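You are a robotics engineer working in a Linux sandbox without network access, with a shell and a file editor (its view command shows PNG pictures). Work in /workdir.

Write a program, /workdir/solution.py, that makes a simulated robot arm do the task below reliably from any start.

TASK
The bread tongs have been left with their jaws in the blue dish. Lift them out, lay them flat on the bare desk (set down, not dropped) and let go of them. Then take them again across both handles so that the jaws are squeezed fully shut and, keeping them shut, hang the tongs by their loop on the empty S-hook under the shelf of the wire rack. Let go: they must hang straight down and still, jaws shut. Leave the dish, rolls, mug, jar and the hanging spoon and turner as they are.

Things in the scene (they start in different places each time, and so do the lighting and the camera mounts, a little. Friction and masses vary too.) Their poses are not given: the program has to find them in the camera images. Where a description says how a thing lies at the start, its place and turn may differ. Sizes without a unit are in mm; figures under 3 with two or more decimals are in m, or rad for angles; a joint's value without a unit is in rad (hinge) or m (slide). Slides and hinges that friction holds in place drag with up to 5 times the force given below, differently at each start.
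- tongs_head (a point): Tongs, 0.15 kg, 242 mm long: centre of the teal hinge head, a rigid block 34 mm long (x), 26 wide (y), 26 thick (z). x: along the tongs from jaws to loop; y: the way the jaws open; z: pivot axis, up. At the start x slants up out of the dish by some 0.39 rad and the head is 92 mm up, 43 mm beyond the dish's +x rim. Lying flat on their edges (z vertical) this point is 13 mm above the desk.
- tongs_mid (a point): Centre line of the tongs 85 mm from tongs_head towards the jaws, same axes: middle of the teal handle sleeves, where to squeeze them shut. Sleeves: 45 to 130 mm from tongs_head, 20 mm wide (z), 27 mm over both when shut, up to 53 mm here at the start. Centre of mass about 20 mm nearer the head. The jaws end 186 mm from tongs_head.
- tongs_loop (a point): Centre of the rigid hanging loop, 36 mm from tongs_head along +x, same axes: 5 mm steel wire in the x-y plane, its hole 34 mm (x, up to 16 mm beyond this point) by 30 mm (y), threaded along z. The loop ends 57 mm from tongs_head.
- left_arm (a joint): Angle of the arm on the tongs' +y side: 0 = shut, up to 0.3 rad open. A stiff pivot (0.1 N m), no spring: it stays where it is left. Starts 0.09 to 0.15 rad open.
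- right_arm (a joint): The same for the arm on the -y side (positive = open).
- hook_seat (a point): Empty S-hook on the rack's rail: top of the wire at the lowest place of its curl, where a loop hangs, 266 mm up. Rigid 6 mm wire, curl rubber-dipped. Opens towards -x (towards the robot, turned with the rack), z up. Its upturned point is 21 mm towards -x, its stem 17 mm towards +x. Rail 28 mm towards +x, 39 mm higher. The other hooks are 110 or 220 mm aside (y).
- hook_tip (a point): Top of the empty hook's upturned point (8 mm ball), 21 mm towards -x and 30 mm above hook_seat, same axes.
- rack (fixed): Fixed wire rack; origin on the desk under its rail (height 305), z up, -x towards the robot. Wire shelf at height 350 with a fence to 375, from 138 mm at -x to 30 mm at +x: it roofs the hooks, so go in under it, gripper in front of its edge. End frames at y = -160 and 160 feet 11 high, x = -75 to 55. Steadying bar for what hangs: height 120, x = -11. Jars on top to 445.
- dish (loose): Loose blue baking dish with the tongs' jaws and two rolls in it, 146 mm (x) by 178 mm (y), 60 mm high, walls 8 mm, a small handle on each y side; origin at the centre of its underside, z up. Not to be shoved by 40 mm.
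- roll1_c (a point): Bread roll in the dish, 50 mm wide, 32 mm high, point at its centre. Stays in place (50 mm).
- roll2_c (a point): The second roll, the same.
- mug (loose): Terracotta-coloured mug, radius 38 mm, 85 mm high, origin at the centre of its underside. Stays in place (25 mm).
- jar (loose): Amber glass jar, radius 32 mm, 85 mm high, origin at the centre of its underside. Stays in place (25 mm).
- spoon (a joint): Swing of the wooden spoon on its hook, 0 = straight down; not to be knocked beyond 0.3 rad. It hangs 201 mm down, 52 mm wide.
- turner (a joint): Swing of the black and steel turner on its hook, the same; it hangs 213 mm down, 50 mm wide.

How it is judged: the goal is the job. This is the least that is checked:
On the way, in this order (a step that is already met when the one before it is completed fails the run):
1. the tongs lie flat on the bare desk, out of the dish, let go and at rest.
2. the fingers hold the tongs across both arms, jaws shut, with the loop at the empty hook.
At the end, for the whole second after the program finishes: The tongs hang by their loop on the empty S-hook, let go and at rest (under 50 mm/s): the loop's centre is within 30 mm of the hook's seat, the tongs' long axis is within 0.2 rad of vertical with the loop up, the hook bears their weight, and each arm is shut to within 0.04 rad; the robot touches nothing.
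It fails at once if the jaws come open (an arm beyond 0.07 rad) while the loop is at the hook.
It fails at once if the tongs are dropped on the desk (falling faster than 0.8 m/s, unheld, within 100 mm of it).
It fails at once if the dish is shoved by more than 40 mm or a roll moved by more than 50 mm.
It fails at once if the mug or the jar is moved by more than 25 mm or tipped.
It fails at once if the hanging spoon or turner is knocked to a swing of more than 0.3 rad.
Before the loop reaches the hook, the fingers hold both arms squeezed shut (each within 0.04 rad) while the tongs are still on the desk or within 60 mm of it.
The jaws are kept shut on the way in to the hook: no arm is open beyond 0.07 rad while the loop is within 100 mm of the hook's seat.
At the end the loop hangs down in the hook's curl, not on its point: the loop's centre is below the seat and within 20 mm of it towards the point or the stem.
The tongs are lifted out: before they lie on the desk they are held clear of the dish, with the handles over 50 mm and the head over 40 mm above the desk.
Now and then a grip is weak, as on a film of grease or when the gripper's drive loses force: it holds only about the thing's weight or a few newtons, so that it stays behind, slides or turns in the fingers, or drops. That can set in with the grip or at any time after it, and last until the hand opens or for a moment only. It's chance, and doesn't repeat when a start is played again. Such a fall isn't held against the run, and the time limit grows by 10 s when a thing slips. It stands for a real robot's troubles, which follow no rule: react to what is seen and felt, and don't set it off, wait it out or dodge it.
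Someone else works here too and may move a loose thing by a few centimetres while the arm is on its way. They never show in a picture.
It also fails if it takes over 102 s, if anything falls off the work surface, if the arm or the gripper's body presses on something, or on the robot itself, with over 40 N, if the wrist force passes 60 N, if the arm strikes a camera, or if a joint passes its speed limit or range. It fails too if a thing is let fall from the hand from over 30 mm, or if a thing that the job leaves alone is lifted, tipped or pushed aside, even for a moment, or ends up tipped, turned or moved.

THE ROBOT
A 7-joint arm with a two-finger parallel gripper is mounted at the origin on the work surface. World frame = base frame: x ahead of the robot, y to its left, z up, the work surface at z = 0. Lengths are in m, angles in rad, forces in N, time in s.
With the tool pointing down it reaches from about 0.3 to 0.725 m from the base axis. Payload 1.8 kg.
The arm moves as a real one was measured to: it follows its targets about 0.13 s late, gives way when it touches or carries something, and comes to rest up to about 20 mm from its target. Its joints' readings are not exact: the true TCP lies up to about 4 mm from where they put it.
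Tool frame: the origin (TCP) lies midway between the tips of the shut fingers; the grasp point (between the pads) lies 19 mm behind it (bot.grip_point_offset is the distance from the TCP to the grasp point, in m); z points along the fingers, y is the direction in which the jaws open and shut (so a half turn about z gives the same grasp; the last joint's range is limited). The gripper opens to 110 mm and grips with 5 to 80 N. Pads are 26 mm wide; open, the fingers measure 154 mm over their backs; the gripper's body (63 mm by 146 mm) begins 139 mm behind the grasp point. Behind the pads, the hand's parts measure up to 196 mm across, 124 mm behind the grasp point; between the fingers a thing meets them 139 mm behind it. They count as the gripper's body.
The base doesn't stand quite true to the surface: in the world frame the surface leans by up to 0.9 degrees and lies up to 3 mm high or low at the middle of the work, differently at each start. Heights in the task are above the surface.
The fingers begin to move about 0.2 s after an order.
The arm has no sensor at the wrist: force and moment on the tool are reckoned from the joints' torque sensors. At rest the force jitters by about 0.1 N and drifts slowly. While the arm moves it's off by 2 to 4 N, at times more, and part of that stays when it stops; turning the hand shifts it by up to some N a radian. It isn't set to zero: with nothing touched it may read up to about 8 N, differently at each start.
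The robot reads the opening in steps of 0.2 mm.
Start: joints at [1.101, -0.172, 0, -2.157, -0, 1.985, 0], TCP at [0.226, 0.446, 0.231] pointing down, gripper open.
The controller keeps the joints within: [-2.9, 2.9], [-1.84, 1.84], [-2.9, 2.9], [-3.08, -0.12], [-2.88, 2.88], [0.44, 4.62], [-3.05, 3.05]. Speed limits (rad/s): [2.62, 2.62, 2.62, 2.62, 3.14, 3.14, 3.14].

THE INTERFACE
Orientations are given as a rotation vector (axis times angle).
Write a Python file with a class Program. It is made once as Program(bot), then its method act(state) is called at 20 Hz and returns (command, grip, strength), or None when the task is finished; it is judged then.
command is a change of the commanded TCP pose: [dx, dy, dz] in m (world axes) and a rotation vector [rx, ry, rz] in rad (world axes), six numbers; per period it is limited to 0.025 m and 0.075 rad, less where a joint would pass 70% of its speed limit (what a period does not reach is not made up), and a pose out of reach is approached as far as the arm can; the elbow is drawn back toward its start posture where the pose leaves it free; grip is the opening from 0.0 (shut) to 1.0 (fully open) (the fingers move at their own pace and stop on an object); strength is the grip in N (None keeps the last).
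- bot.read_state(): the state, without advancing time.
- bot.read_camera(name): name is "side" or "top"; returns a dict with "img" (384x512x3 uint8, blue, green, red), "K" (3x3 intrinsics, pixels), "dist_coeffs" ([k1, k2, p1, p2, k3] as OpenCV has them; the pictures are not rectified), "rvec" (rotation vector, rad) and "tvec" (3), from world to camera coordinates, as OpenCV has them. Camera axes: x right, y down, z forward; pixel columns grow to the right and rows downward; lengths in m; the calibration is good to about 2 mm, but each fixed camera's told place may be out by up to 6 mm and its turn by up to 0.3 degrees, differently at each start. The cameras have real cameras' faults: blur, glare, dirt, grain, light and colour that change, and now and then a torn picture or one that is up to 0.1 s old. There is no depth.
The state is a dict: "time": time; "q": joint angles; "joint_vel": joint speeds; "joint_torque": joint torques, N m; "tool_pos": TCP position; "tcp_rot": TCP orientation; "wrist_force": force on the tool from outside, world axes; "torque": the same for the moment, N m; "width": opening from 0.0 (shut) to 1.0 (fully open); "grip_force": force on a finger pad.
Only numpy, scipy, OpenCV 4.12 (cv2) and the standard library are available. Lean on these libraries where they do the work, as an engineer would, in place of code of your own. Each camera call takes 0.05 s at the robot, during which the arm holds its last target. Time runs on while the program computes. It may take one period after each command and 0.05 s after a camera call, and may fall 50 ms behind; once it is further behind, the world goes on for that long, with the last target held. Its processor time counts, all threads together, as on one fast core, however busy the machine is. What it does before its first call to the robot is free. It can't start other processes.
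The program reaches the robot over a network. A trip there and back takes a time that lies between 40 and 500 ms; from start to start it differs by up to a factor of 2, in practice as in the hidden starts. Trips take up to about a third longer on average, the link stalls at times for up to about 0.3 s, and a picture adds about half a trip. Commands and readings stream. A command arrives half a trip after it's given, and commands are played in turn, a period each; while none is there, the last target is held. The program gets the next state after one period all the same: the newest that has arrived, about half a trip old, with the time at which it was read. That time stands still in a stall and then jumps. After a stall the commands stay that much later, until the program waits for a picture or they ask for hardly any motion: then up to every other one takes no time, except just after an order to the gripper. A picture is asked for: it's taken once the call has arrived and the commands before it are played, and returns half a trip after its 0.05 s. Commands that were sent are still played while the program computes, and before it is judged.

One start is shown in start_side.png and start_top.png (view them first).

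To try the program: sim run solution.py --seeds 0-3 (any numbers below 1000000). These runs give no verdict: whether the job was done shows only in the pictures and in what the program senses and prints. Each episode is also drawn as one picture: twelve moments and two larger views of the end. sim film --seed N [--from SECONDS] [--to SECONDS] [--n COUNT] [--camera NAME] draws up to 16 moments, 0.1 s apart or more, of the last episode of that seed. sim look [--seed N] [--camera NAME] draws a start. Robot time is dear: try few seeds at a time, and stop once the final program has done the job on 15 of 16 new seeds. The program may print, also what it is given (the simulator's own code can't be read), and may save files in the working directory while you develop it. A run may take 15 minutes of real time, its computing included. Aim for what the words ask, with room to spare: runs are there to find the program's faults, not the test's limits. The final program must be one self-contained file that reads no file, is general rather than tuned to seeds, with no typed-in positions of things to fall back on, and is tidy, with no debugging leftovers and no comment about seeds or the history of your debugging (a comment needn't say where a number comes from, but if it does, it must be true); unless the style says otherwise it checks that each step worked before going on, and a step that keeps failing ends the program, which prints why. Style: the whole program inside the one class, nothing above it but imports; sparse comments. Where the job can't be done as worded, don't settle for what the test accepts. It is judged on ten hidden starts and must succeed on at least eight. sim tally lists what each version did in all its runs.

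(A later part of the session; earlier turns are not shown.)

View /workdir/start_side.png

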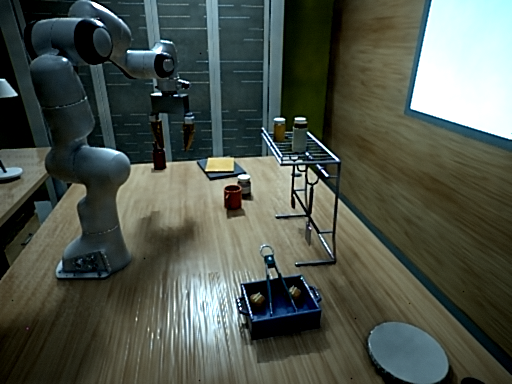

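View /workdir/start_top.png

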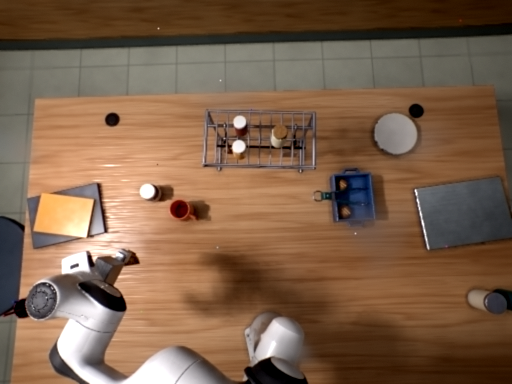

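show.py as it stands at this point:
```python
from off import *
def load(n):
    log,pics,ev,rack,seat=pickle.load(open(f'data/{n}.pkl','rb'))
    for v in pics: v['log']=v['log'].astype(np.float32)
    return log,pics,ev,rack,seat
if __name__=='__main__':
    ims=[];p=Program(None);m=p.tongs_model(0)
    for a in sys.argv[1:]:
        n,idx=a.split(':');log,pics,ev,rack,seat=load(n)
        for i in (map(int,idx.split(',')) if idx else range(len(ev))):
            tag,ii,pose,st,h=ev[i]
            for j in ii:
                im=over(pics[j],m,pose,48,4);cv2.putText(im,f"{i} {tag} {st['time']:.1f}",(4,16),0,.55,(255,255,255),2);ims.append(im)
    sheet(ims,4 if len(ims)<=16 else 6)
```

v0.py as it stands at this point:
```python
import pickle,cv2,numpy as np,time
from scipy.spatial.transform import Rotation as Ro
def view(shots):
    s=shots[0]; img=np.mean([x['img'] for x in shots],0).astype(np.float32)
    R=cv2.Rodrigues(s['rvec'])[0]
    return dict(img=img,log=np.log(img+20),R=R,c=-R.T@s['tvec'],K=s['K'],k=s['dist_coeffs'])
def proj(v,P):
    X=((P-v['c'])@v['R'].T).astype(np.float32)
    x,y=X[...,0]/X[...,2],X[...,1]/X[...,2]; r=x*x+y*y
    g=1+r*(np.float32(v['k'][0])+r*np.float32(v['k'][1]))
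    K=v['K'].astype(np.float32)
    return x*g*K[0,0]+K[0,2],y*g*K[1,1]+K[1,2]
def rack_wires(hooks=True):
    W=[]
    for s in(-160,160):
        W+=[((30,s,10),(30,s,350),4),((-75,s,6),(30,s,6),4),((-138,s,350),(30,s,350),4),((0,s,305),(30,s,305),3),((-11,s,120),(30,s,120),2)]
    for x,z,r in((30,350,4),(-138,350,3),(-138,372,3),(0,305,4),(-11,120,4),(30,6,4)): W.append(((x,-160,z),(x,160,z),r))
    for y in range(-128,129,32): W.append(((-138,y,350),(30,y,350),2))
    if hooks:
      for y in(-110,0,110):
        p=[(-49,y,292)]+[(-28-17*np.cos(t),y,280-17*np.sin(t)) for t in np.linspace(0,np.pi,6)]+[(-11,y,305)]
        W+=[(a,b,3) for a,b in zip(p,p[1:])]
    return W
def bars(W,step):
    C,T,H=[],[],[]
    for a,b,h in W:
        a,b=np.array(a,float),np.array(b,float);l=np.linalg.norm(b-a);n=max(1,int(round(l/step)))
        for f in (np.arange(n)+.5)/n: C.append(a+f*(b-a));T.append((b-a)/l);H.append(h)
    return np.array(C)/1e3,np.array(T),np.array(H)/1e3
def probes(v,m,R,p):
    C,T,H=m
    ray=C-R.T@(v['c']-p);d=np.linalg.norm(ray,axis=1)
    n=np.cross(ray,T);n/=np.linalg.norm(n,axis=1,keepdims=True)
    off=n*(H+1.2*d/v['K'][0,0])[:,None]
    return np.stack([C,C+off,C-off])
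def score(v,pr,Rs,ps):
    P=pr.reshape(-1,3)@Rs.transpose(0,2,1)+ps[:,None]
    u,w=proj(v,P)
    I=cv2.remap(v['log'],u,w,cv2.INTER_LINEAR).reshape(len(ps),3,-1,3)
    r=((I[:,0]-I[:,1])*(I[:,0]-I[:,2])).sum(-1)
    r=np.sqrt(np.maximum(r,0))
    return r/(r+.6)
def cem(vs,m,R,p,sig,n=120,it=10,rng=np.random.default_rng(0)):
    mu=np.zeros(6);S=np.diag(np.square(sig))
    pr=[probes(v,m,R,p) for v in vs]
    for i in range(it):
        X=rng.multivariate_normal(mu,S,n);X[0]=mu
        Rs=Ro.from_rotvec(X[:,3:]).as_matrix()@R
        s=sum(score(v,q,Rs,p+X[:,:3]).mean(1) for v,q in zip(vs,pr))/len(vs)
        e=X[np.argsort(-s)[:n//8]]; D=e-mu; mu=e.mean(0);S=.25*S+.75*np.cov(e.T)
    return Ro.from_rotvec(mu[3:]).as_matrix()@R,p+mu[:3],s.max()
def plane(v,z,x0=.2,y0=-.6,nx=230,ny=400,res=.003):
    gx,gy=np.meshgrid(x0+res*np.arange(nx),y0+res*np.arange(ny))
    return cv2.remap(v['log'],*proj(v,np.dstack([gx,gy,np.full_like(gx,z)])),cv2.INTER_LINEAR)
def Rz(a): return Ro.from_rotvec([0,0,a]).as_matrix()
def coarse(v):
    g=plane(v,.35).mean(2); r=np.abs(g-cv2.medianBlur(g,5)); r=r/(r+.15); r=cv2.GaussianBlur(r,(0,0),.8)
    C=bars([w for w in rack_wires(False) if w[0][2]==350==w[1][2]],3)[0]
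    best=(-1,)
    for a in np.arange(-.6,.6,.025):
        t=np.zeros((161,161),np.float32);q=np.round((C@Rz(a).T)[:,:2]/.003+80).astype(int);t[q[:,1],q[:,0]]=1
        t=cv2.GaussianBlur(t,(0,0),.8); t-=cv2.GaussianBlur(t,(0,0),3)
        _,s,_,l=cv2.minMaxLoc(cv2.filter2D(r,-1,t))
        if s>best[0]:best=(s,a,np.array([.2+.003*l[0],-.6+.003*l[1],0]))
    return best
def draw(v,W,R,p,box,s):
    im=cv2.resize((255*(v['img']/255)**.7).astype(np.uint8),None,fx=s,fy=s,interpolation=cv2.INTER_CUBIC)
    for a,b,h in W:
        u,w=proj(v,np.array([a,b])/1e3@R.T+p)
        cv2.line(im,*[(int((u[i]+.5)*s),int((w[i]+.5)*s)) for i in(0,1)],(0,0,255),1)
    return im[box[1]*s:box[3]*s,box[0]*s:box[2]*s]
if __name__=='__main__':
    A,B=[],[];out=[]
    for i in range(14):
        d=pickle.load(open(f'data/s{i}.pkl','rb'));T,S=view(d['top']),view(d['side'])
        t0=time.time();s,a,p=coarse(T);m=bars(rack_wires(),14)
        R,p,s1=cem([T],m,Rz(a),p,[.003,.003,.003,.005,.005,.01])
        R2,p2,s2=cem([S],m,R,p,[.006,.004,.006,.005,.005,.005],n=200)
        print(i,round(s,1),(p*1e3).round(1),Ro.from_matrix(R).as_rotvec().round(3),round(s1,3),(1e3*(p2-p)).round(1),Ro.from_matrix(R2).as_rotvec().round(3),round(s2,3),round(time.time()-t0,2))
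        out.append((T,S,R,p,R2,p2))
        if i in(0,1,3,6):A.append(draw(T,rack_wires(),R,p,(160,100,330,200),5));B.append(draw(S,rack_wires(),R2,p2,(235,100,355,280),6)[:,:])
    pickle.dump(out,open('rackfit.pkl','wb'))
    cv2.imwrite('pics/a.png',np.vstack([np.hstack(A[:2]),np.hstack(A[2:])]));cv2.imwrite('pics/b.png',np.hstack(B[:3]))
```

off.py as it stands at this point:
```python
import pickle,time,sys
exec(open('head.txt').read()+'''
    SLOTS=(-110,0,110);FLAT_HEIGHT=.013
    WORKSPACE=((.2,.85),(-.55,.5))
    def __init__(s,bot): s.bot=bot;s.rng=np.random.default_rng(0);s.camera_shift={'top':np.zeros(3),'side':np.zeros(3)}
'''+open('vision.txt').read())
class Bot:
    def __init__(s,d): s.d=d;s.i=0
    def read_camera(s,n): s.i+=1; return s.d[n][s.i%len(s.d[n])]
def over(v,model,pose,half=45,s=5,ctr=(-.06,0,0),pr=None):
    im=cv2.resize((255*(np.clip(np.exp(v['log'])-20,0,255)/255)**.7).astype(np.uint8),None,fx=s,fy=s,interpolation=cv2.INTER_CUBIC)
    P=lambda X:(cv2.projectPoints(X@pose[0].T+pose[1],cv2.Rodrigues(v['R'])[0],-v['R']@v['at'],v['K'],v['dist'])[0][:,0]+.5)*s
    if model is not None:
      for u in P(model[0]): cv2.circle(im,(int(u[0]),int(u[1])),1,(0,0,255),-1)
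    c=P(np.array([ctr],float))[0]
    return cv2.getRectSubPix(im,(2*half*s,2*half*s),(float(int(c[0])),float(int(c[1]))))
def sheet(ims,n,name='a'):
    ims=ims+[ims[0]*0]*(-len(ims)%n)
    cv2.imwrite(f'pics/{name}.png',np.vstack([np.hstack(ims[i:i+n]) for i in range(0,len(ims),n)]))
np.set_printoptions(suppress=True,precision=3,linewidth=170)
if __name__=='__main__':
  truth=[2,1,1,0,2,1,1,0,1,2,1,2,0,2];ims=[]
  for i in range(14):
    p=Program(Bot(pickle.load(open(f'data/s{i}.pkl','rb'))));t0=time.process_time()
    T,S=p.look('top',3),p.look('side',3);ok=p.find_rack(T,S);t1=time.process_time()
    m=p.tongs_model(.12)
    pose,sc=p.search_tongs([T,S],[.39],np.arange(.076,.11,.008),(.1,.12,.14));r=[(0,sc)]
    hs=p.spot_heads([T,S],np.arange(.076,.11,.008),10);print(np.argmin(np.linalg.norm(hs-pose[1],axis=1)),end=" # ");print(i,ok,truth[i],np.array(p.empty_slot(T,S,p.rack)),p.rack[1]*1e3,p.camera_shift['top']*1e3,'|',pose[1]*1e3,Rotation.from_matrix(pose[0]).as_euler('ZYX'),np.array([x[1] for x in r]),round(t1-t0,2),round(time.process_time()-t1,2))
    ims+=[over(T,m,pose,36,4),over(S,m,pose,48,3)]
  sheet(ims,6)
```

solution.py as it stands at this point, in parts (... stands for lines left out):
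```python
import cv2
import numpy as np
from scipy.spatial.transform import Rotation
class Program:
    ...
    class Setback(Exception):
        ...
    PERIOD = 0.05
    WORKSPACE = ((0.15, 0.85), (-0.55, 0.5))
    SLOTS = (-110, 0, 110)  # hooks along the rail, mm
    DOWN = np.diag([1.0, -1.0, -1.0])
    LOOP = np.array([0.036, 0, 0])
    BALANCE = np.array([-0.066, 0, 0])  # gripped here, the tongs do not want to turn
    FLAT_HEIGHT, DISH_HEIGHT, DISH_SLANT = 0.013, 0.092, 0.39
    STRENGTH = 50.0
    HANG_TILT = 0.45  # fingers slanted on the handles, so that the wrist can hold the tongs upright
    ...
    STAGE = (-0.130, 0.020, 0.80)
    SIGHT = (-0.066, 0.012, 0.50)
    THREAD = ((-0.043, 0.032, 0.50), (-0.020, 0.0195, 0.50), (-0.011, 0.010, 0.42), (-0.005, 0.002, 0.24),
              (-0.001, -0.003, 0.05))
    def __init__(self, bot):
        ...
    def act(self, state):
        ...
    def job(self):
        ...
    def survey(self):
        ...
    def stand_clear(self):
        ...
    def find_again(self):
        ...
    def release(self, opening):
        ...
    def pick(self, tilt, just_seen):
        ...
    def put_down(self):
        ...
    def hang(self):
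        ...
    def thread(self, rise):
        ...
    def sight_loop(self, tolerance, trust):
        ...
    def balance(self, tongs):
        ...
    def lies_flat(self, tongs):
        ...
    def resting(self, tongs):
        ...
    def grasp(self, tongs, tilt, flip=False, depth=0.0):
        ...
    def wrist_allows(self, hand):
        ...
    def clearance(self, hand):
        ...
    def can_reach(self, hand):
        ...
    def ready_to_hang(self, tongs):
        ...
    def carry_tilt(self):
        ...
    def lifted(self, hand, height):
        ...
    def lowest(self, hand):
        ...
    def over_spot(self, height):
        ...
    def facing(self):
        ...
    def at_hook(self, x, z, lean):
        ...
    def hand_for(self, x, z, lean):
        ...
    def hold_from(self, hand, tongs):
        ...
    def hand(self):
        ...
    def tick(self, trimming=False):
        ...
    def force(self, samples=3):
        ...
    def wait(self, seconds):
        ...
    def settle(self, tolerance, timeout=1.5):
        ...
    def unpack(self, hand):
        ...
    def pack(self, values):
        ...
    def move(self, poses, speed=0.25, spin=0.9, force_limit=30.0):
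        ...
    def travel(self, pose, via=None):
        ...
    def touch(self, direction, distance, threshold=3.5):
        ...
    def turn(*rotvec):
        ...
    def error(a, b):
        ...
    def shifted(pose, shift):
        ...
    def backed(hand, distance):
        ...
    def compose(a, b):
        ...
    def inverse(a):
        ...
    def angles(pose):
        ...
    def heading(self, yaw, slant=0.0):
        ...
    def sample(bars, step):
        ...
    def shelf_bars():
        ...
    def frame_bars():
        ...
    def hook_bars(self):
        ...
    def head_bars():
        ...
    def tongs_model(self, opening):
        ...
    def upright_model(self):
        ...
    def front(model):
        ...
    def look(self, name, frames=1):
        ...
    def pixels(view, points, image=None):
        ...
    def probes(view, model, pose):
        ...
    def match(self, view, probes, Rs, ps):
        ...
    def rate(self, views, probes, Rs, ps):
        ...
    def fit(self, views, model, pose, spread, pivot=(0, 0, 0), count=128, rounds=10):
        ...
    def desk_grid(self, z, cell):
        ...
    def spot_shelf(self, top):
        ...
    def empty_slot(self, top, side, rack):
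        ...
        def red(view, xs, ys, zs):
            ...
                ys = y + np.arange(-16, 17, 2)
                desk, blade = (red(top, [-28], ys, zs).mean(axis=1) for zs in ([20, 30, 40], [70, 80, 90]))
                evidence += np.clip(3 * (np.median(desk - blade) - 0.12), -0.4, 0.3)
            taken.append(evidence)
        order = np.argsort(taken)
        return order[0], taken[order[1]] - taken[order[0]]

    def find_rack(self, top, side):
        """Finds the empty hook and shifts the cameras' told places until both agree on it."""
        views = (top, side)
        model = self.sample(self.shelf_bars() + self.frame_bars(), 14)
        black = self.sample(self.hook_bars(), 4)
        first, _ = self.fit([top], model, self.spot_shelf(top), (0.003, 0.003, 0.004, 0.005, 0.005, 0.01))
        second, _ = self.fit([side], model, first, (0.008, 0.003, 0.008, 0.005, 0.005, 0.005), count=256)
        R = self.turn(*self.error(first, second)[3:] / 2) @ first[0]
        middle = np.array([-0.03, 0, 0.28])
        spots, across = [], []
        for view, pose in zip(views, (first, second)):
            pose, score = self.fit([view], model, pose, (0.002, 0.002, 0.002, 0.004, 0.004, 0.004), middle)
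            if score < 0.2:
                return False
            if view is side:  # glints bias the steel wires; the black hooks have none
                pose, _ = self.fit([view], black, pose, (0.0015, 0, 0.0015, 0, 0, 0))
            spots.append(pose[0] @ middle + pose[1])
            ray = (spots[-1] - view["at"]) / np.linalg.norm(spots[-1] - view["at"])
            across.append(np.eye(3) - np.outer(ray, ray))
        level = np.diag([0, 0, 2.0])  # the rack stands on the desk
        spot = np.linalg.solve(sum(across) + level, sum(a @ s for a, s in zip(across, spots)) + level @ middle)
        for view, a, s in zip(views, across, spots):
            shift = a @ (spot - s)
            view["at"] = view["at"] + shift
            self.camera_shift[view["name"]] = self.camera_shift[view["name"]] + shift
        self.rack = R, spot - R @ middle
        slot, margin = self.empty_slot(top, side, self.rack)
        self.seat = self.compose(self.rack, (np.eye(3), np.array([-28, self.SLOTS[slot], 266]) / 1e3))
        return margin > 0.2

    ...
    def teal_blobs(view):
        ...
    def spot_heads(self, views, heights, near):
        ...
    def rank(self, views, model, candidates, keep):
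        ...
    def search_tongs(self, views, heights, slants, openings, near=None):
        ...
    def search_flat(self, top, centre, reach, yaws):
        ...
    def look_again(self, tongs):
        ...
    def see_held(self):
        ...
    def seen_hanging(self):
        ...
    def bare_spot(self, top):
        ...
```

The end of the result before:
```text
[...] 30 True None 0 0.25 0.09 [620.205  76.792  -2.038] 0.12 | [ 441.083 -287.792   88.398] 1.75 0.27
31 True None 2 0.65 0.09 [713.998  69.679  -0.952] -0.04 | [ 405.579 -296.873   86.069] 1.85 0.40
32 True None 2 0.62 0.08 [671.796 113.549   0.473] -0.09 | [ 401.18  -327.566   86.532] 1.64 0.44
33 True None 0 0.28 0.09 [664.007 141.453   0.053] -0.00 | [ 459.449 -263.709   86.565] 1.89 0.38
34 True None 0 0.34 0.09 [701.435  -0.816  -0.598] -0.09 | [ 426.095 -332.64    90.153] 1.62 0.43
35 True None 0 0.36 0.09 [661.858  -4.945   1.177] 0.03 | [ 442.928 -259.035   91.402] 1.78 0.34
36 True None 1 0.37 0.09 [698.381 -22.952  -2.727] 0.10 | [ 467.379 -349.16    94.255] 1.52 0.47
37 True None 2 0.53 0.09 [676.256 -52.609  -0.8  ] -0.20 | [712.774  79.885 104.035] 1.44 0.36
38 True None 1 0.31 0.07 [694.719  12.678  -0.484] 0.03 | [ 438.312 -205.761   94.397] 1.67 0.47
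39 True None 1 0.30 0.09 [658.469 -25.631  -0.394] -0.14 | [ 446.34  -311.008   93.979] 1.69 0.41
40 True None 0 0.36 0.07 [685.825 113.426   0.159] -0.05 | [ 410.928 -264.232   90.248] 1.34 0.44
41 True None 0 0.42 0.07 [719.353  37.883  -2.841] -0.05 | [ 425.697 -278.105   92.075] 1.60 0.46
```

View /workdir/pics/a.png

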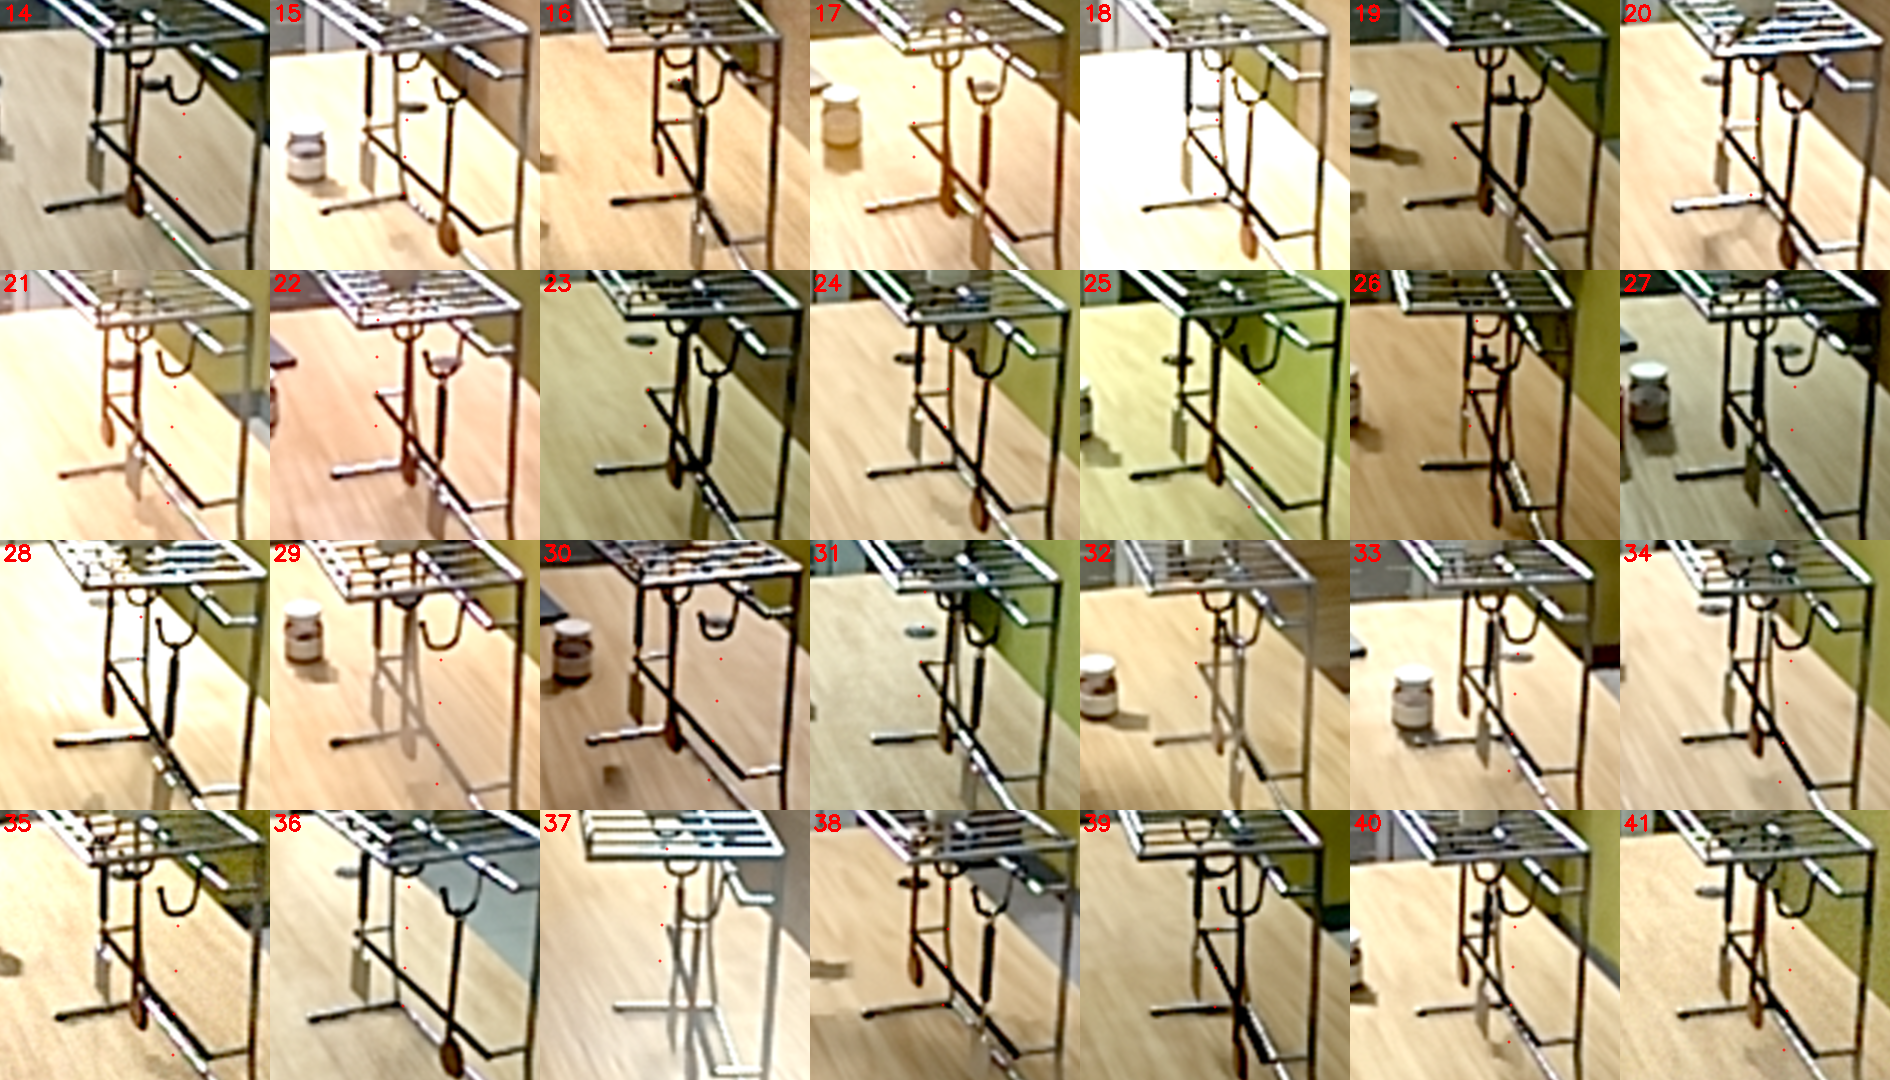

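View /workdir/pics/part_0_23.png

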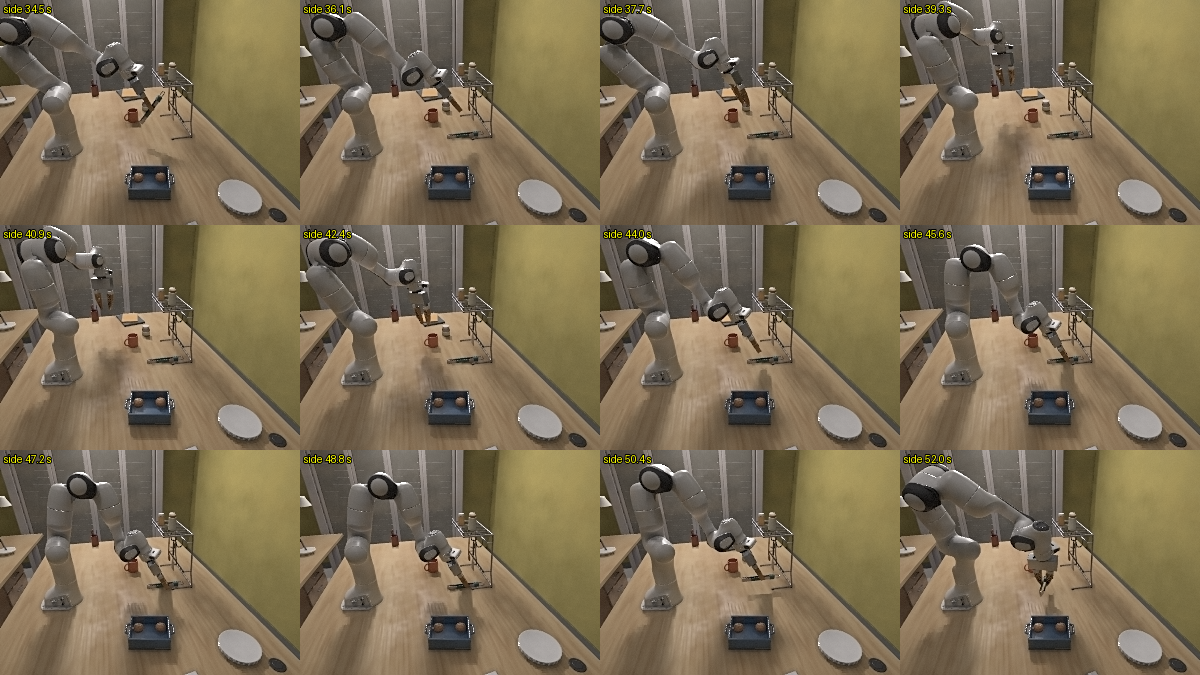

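```bash
cd /workdir; cat > o15.py <<'E'
from show import *
ims=[]
for k in (26,30,37):
    p=Program(Bot(pickle.load(open(f'data/s{k}.pkl','rb'))));T,S=p.look('top',3),p.look('side',3)
    ok=p.find_rack(T,S);m=p.sample(p.shelf_bars()+p.frame_bars()+p.hook_bars(),14)
    pose,sc=p.search_tongs([T,S],.092+np.arange(-.016,.017,.008),[.39],(.1,.12,.14));print(p.camera_shift)
    if k==37: pose=(p.heading(1.5),np.array([.43,-.27,.09]))
    ims+=[over(T,m,p.rack,60,4,(-.03,0,.25)),over(S,m,p.rack,80,3,(-.03,0,.2))]+[over(v,p.tongs_model(.12),pose,48,5) for v in(T,S)]
sheet(ims,4)
acc={0:[],1:[]};acc2={0:[],1:[]}
for k in range(38):
    p=Program(Bot(pickle.load(open(f'data/s{k}.pkl','rb'))));T,S=p.look('top',3),p.look('side',3);p.find_rack(T,S);e,_=p.empty_slot(T,S)
    if e==0: continue
    gx,gz=np.meshgrid(np.arange(-.068,.012,.0005),np.arange(.29,.03,-.0005));a=p.pixels(S,np.dstack([gx,gx*0-.11,gz])@p.rack[0].T+p.rack[1],p.darkness(S,31))
    gy,gz=np.meshgrid(np.arange(-.07,-.15,-.0005),np.arange(.29,.03,-.0005));b=p.pixels(T,np.dstack([gy*0-.028,gy,gz])@p.rack[0].T+p.rack[1],p.darkness(T,31))
    c=int((a[380:420,70:90,0]-a[380:420,70:90,2]*.8).mean()>.05);acc[c].append(np.hstack([a,b]))
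im=np.hstack([np.clip(200-np.mean(acc[c],0)*150,0,255).astype(np.uint8) for c in(0,1)]);print([len(a) for a in acc.values()])
for z in range(50,290,50): cv2.putText(im,'-%d'%z,(0,(290-z)*2+4),0,.4,(0,0,255))
for x in(80,240,400,560): im[::8,x]=(0,0,255)
cv2.imwrite('pics/b.png',cv2.resize(im,None,fx=1.6,fy=1.6))
E
OMP_NUM_THREADS=1 python3 o15.py
```

View /workdir/pics/a.png

View /workdir/pics/b.png

```text
{'top': array([ 0.005, -0.004,  0.001]), 'side': array([-0.005,  0.004,  0.006])}
{'top': array([ 0.005, -0.003,  0.001]), 'side': array([-0.005,  0.003,  0.003])}
{'top': array([ 0.002, -0.001,  0.001]), 'side': array([-0.002,  0.001,  0.001])}
[1, 25]
```

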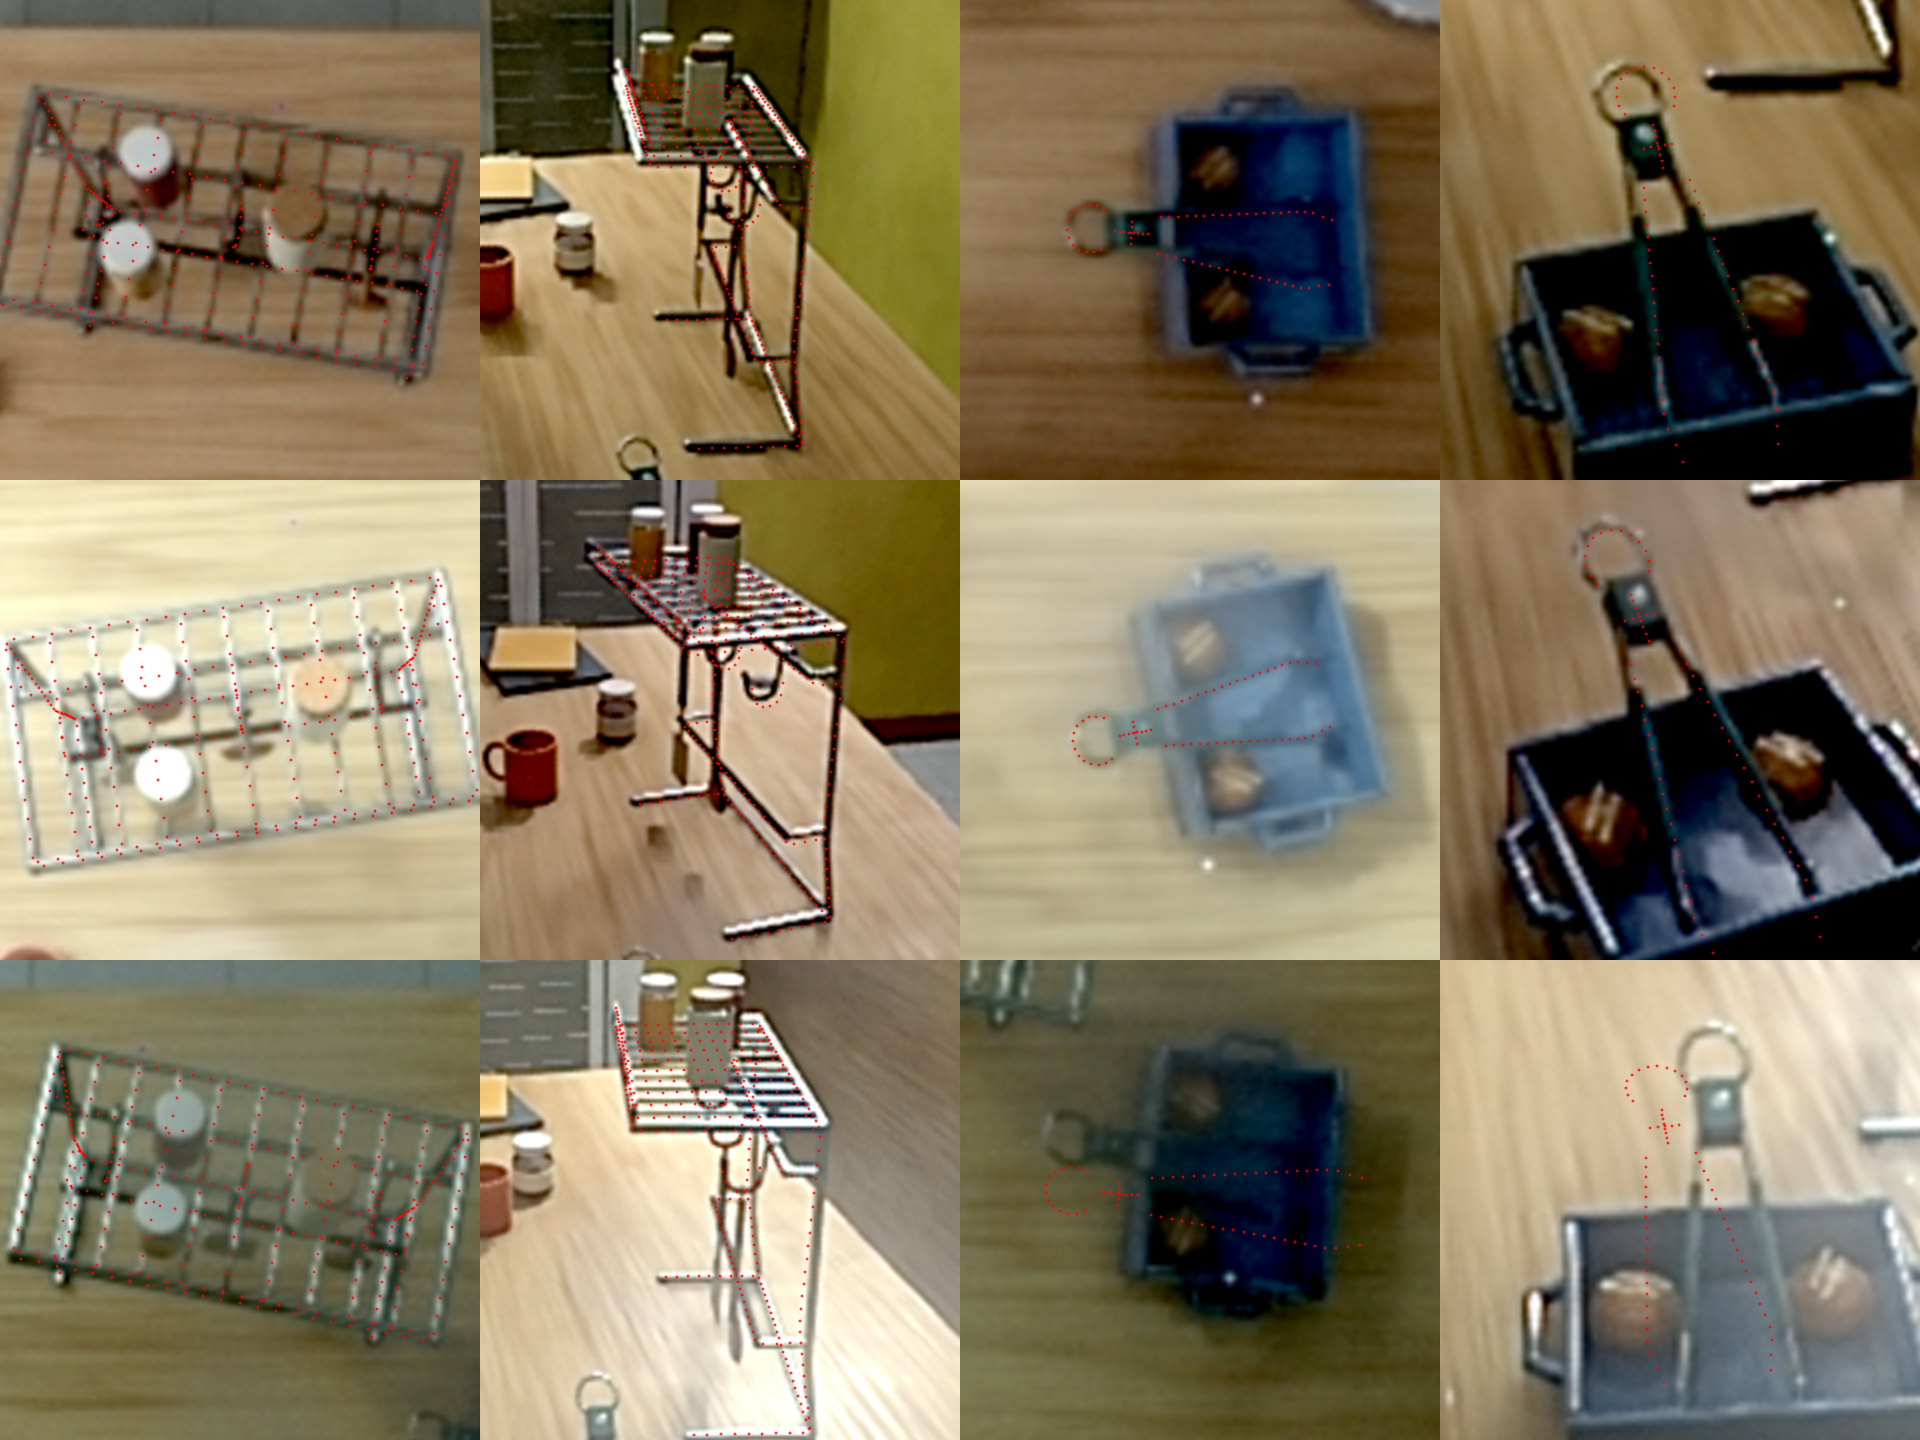

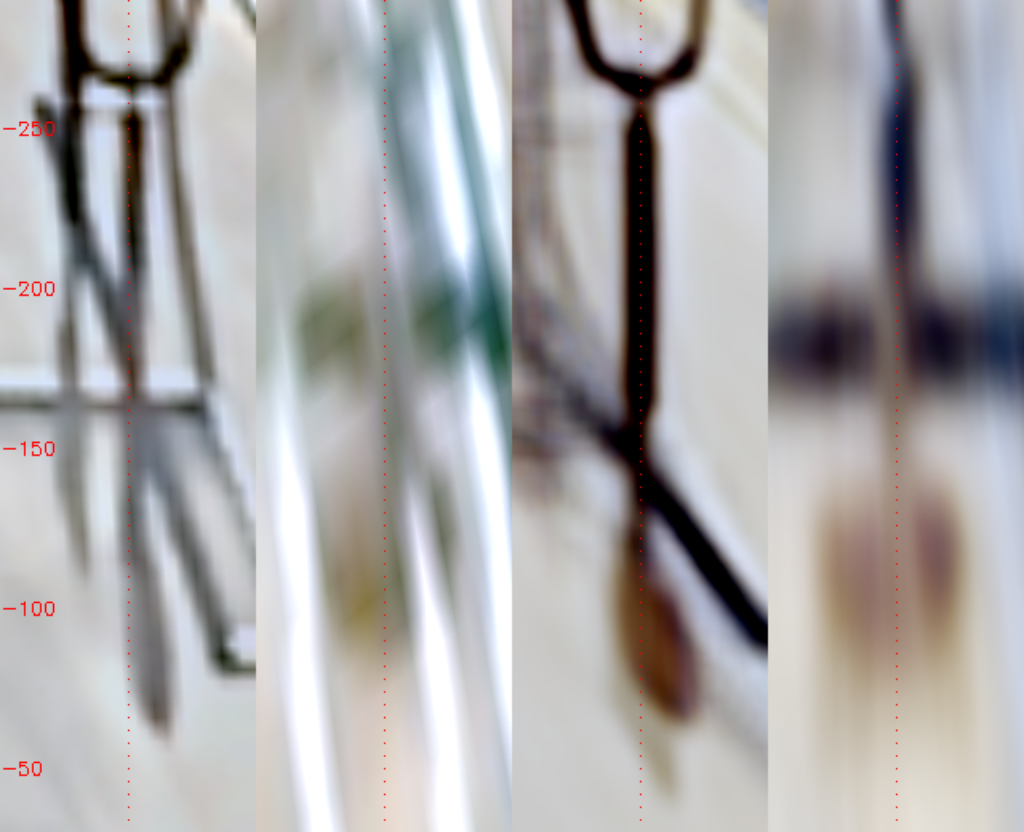

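```bash
cd /workdir; cat > o16.py <<'E'
from show import *
for k in (26,30):
    p=Program(Bot(pickle.load(open(f'data/s{k}.pkl','rb'))));T,S=p.look('top',3),p.look('side',3)
    f=p.fit
    def g(*a,**kw):
        r=f(*a,**kw);print(a[0][0]['name'],r[0][1]*1e3,(r[0][0]@[-.03,0,.28]+r[0][1])*1e3,Rotation.from_matrix(r[0][0]).as_rotvec(),round(r[1],3));return r
    p.fit=g;p.find_rack(T,S)
E
python3 o16.py
python3 - <<'E'
s=open('vision.txt').read()
a=s.index("    def find_rack");b=s.index("        level = np.diag")
s=s[:a]+'''    def slide(self, view, model, pose, reach):
        """The best of all shifts of a pose across the line of sight."""
        steps = np.linspace(-reach, reach, 25)
        places = pose[1] + np.array(list(itertools.product(steps, steps))) @ view["R"][:2]
        return self.rank([view], model, [(pose[0], places)], 1)[0]

    def find_rack(self, top, side):
        """Finds the empty hook and shifts the cameras' told places until both agree on it."""
        views, middle = (top, side), np.array([-0.03, 0, 0.28])
        whole = self.sample(self.shelf_bars() + self.frame_bars(), 14)
        above, top_score = self.fit([top], whole, self.spot_shelf(top), (0.003, 0.003, 0.003, 0.005, 0.005, 0.01),
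                                    middle, 192)
        # From the side the shelf's wires crowd together, and glints mislead on steel; the black hooks settle it.
        hooks = self.sample(self.hook_bars(), 4)
        frame = self.sample(self.frame_bars() + self.shelf_bars()[:3] + self.hook_bars(), 10)
        beside = self.slide(side, frame, above, 0.024)
        beside, side_score = self.fit([side], frame, beside, (0.002, 0.002, 0.002, 0.006, 0.006, 0.004), middle, 192)
        beside = self.slide(side, hooks, beside, 0.004)
        if min(top_score, side_score) < 0.17:
            return False
        R = self.turn(*self.error(above, beside)[3:] / 2) @ above[0]
        spots = [pose[0] @ middle + pose[1] for pose in (above, beside)]
        rays = [(spot - view["at"]) / np.linalg.norm(spot - view["at"]) for spot, view in zip(spots, views)]
        across = [np.eye(3) - np.outer(ray, ray) for ray in rays]
'''+s[b:]
s=s.replace("""spoon = ((250, 125, (3, 5, 0)), (120, 70, (3, 14, 0)), (108, 80, (4, 24, 0)))""","""spoon = ((250, 125, (3, 5, 0)), (130, 68, (3, 12, 0)), (118, 80, (4, 24, 0)))""")
open('vision.txt','w').write(s)
E
cat > o17.py <<'E'
from show import *
ims=[];M=[]
for k in range(38):
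    p=Program(Bot(pickle.load(open(f'data/s{k}.pkl','rb'))));T,S=p.look('top',3),p.look('side',3)
    f=p.fit;sc=[]
    def g(*a,**kw):
        r=f(*a,**kw);sc.append(r[1]);return r
    p.fit=g;ok=p.find_rack(T,S);e,mg=p.empty_slot(T,S);m=p.sample(p.hook_bars(),6);M.append(f'{k}:{e} {mg:.2f} {sc[0]:.2f} {sc[1]:.2f}')
    im=over(S,m,p.rack,17,7,(-.028,-.05,.275));cv2.putText(im,str(k),(3,20),0,.7,(0,255,255),2);ims.append(im)
print(' | '.join(M));sheet(ims,8)
E
OMP_NUM_THREADS=1 python3 o17.py
```

View /workdir/pics/a.png

```text
top [670.627  65.568   2.821] [638.544  74.141 282.459] [-0.013 -0.01  -0.159] 0.352
side [680.831  68.116 -13.945] [652.443  76.75  266.09 ] [-0.014  0.003 -0.157] 0.504
top [671.682  62.8    -0.884] [639.137  74.224 278.598] [-0.024 -0.012 -0.153] 0.36
side [681.216  68.18  -14.252] [652.707  77.322 265.754] [-0.016  0.003 -0.158] 0.508
side [683.485  67.821 -14.168] [654.977  76.962 265.839] [-0.016  0.003 -0.158] 0.414
top [616.341  78.495   0.042] [586.323  73.415 279.994] [ 0.005 -0.001  0.123] 0.301
side [627.901  82.007  -4.466] [601.912  75.327 275.855] [0.011 0.013 0.126] 0.514
top [616.65   78.803  -0.365] [586.382  73.427 279.555] [ 0.006 -0.002  0.122] 0.301
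side [626.515  84.852  -5.62 ] [602.206  78.37  274.856] [0.01  0.019 0.139] 0.526
side [624.757  84.641  -8.821] [600.448  78.16  271.656] [0.01  0.019 0.139] 0.441
0:2 0.93 0.38 0.55 | 1:1 0.31 0.33 0.55 | 2:1 0.46 0.45 0.64 | 3:0 0.48 0.42 0.69 | 4:2 0.67 0.42 0.66 | 5:1 0.33 0.37 0.52 | 6:1 0.30 0.27 0.63 | 7:0 0.32 0.41 0.54 | 8:1 0.29 0.38 0.66 | 9:2 0.76 0.32 0.57 | 10:1 0.29 0.39 0.62 | 11:2 0.53 0.41 0.58 | 12:0 0.20 0.31 0.54 | 13:2 0.91 0.32 0.59 | 14:0 0.34 0.32 0.67 | 15:1 0.11 0.34 0.52 | 16:1 0.30 0.36 0.60 | 17:2 0.58 0.42 0.55 | 18:1 0.13 0.41 0.59 | 19:2 0.62 0.31 0.63 | 20:1 0.37 0.43 0.57 | 21:0 0.15 0.34 0.56 | 22:2 0.64 0.36 0.59 | 23:2 0.58 0.38 0.64 | 24:1 0.37 0.33 0.65 | 25:0 0.35 0.42 0.65 | 26:1 0.33 0.36 0.60 | 27:0 0.37 0.39 0.66 | 28:1 0.14 0.44 0.59 | 29:0 0.33 0.36 0.57 | 30:0 0.47 0.30 0.58 | 31:2 0.68 0.32 0.64 | 32:2 0.49 0.29 0.49 | 33:0 0.31 0.32 0.63 | 34:0 0.34 0.33 0.65 | 35:0 0.34 0.43 0.66 | 36:1 0.43 0.35 0.61 | 37:2 0.64 0.39 0.46
```

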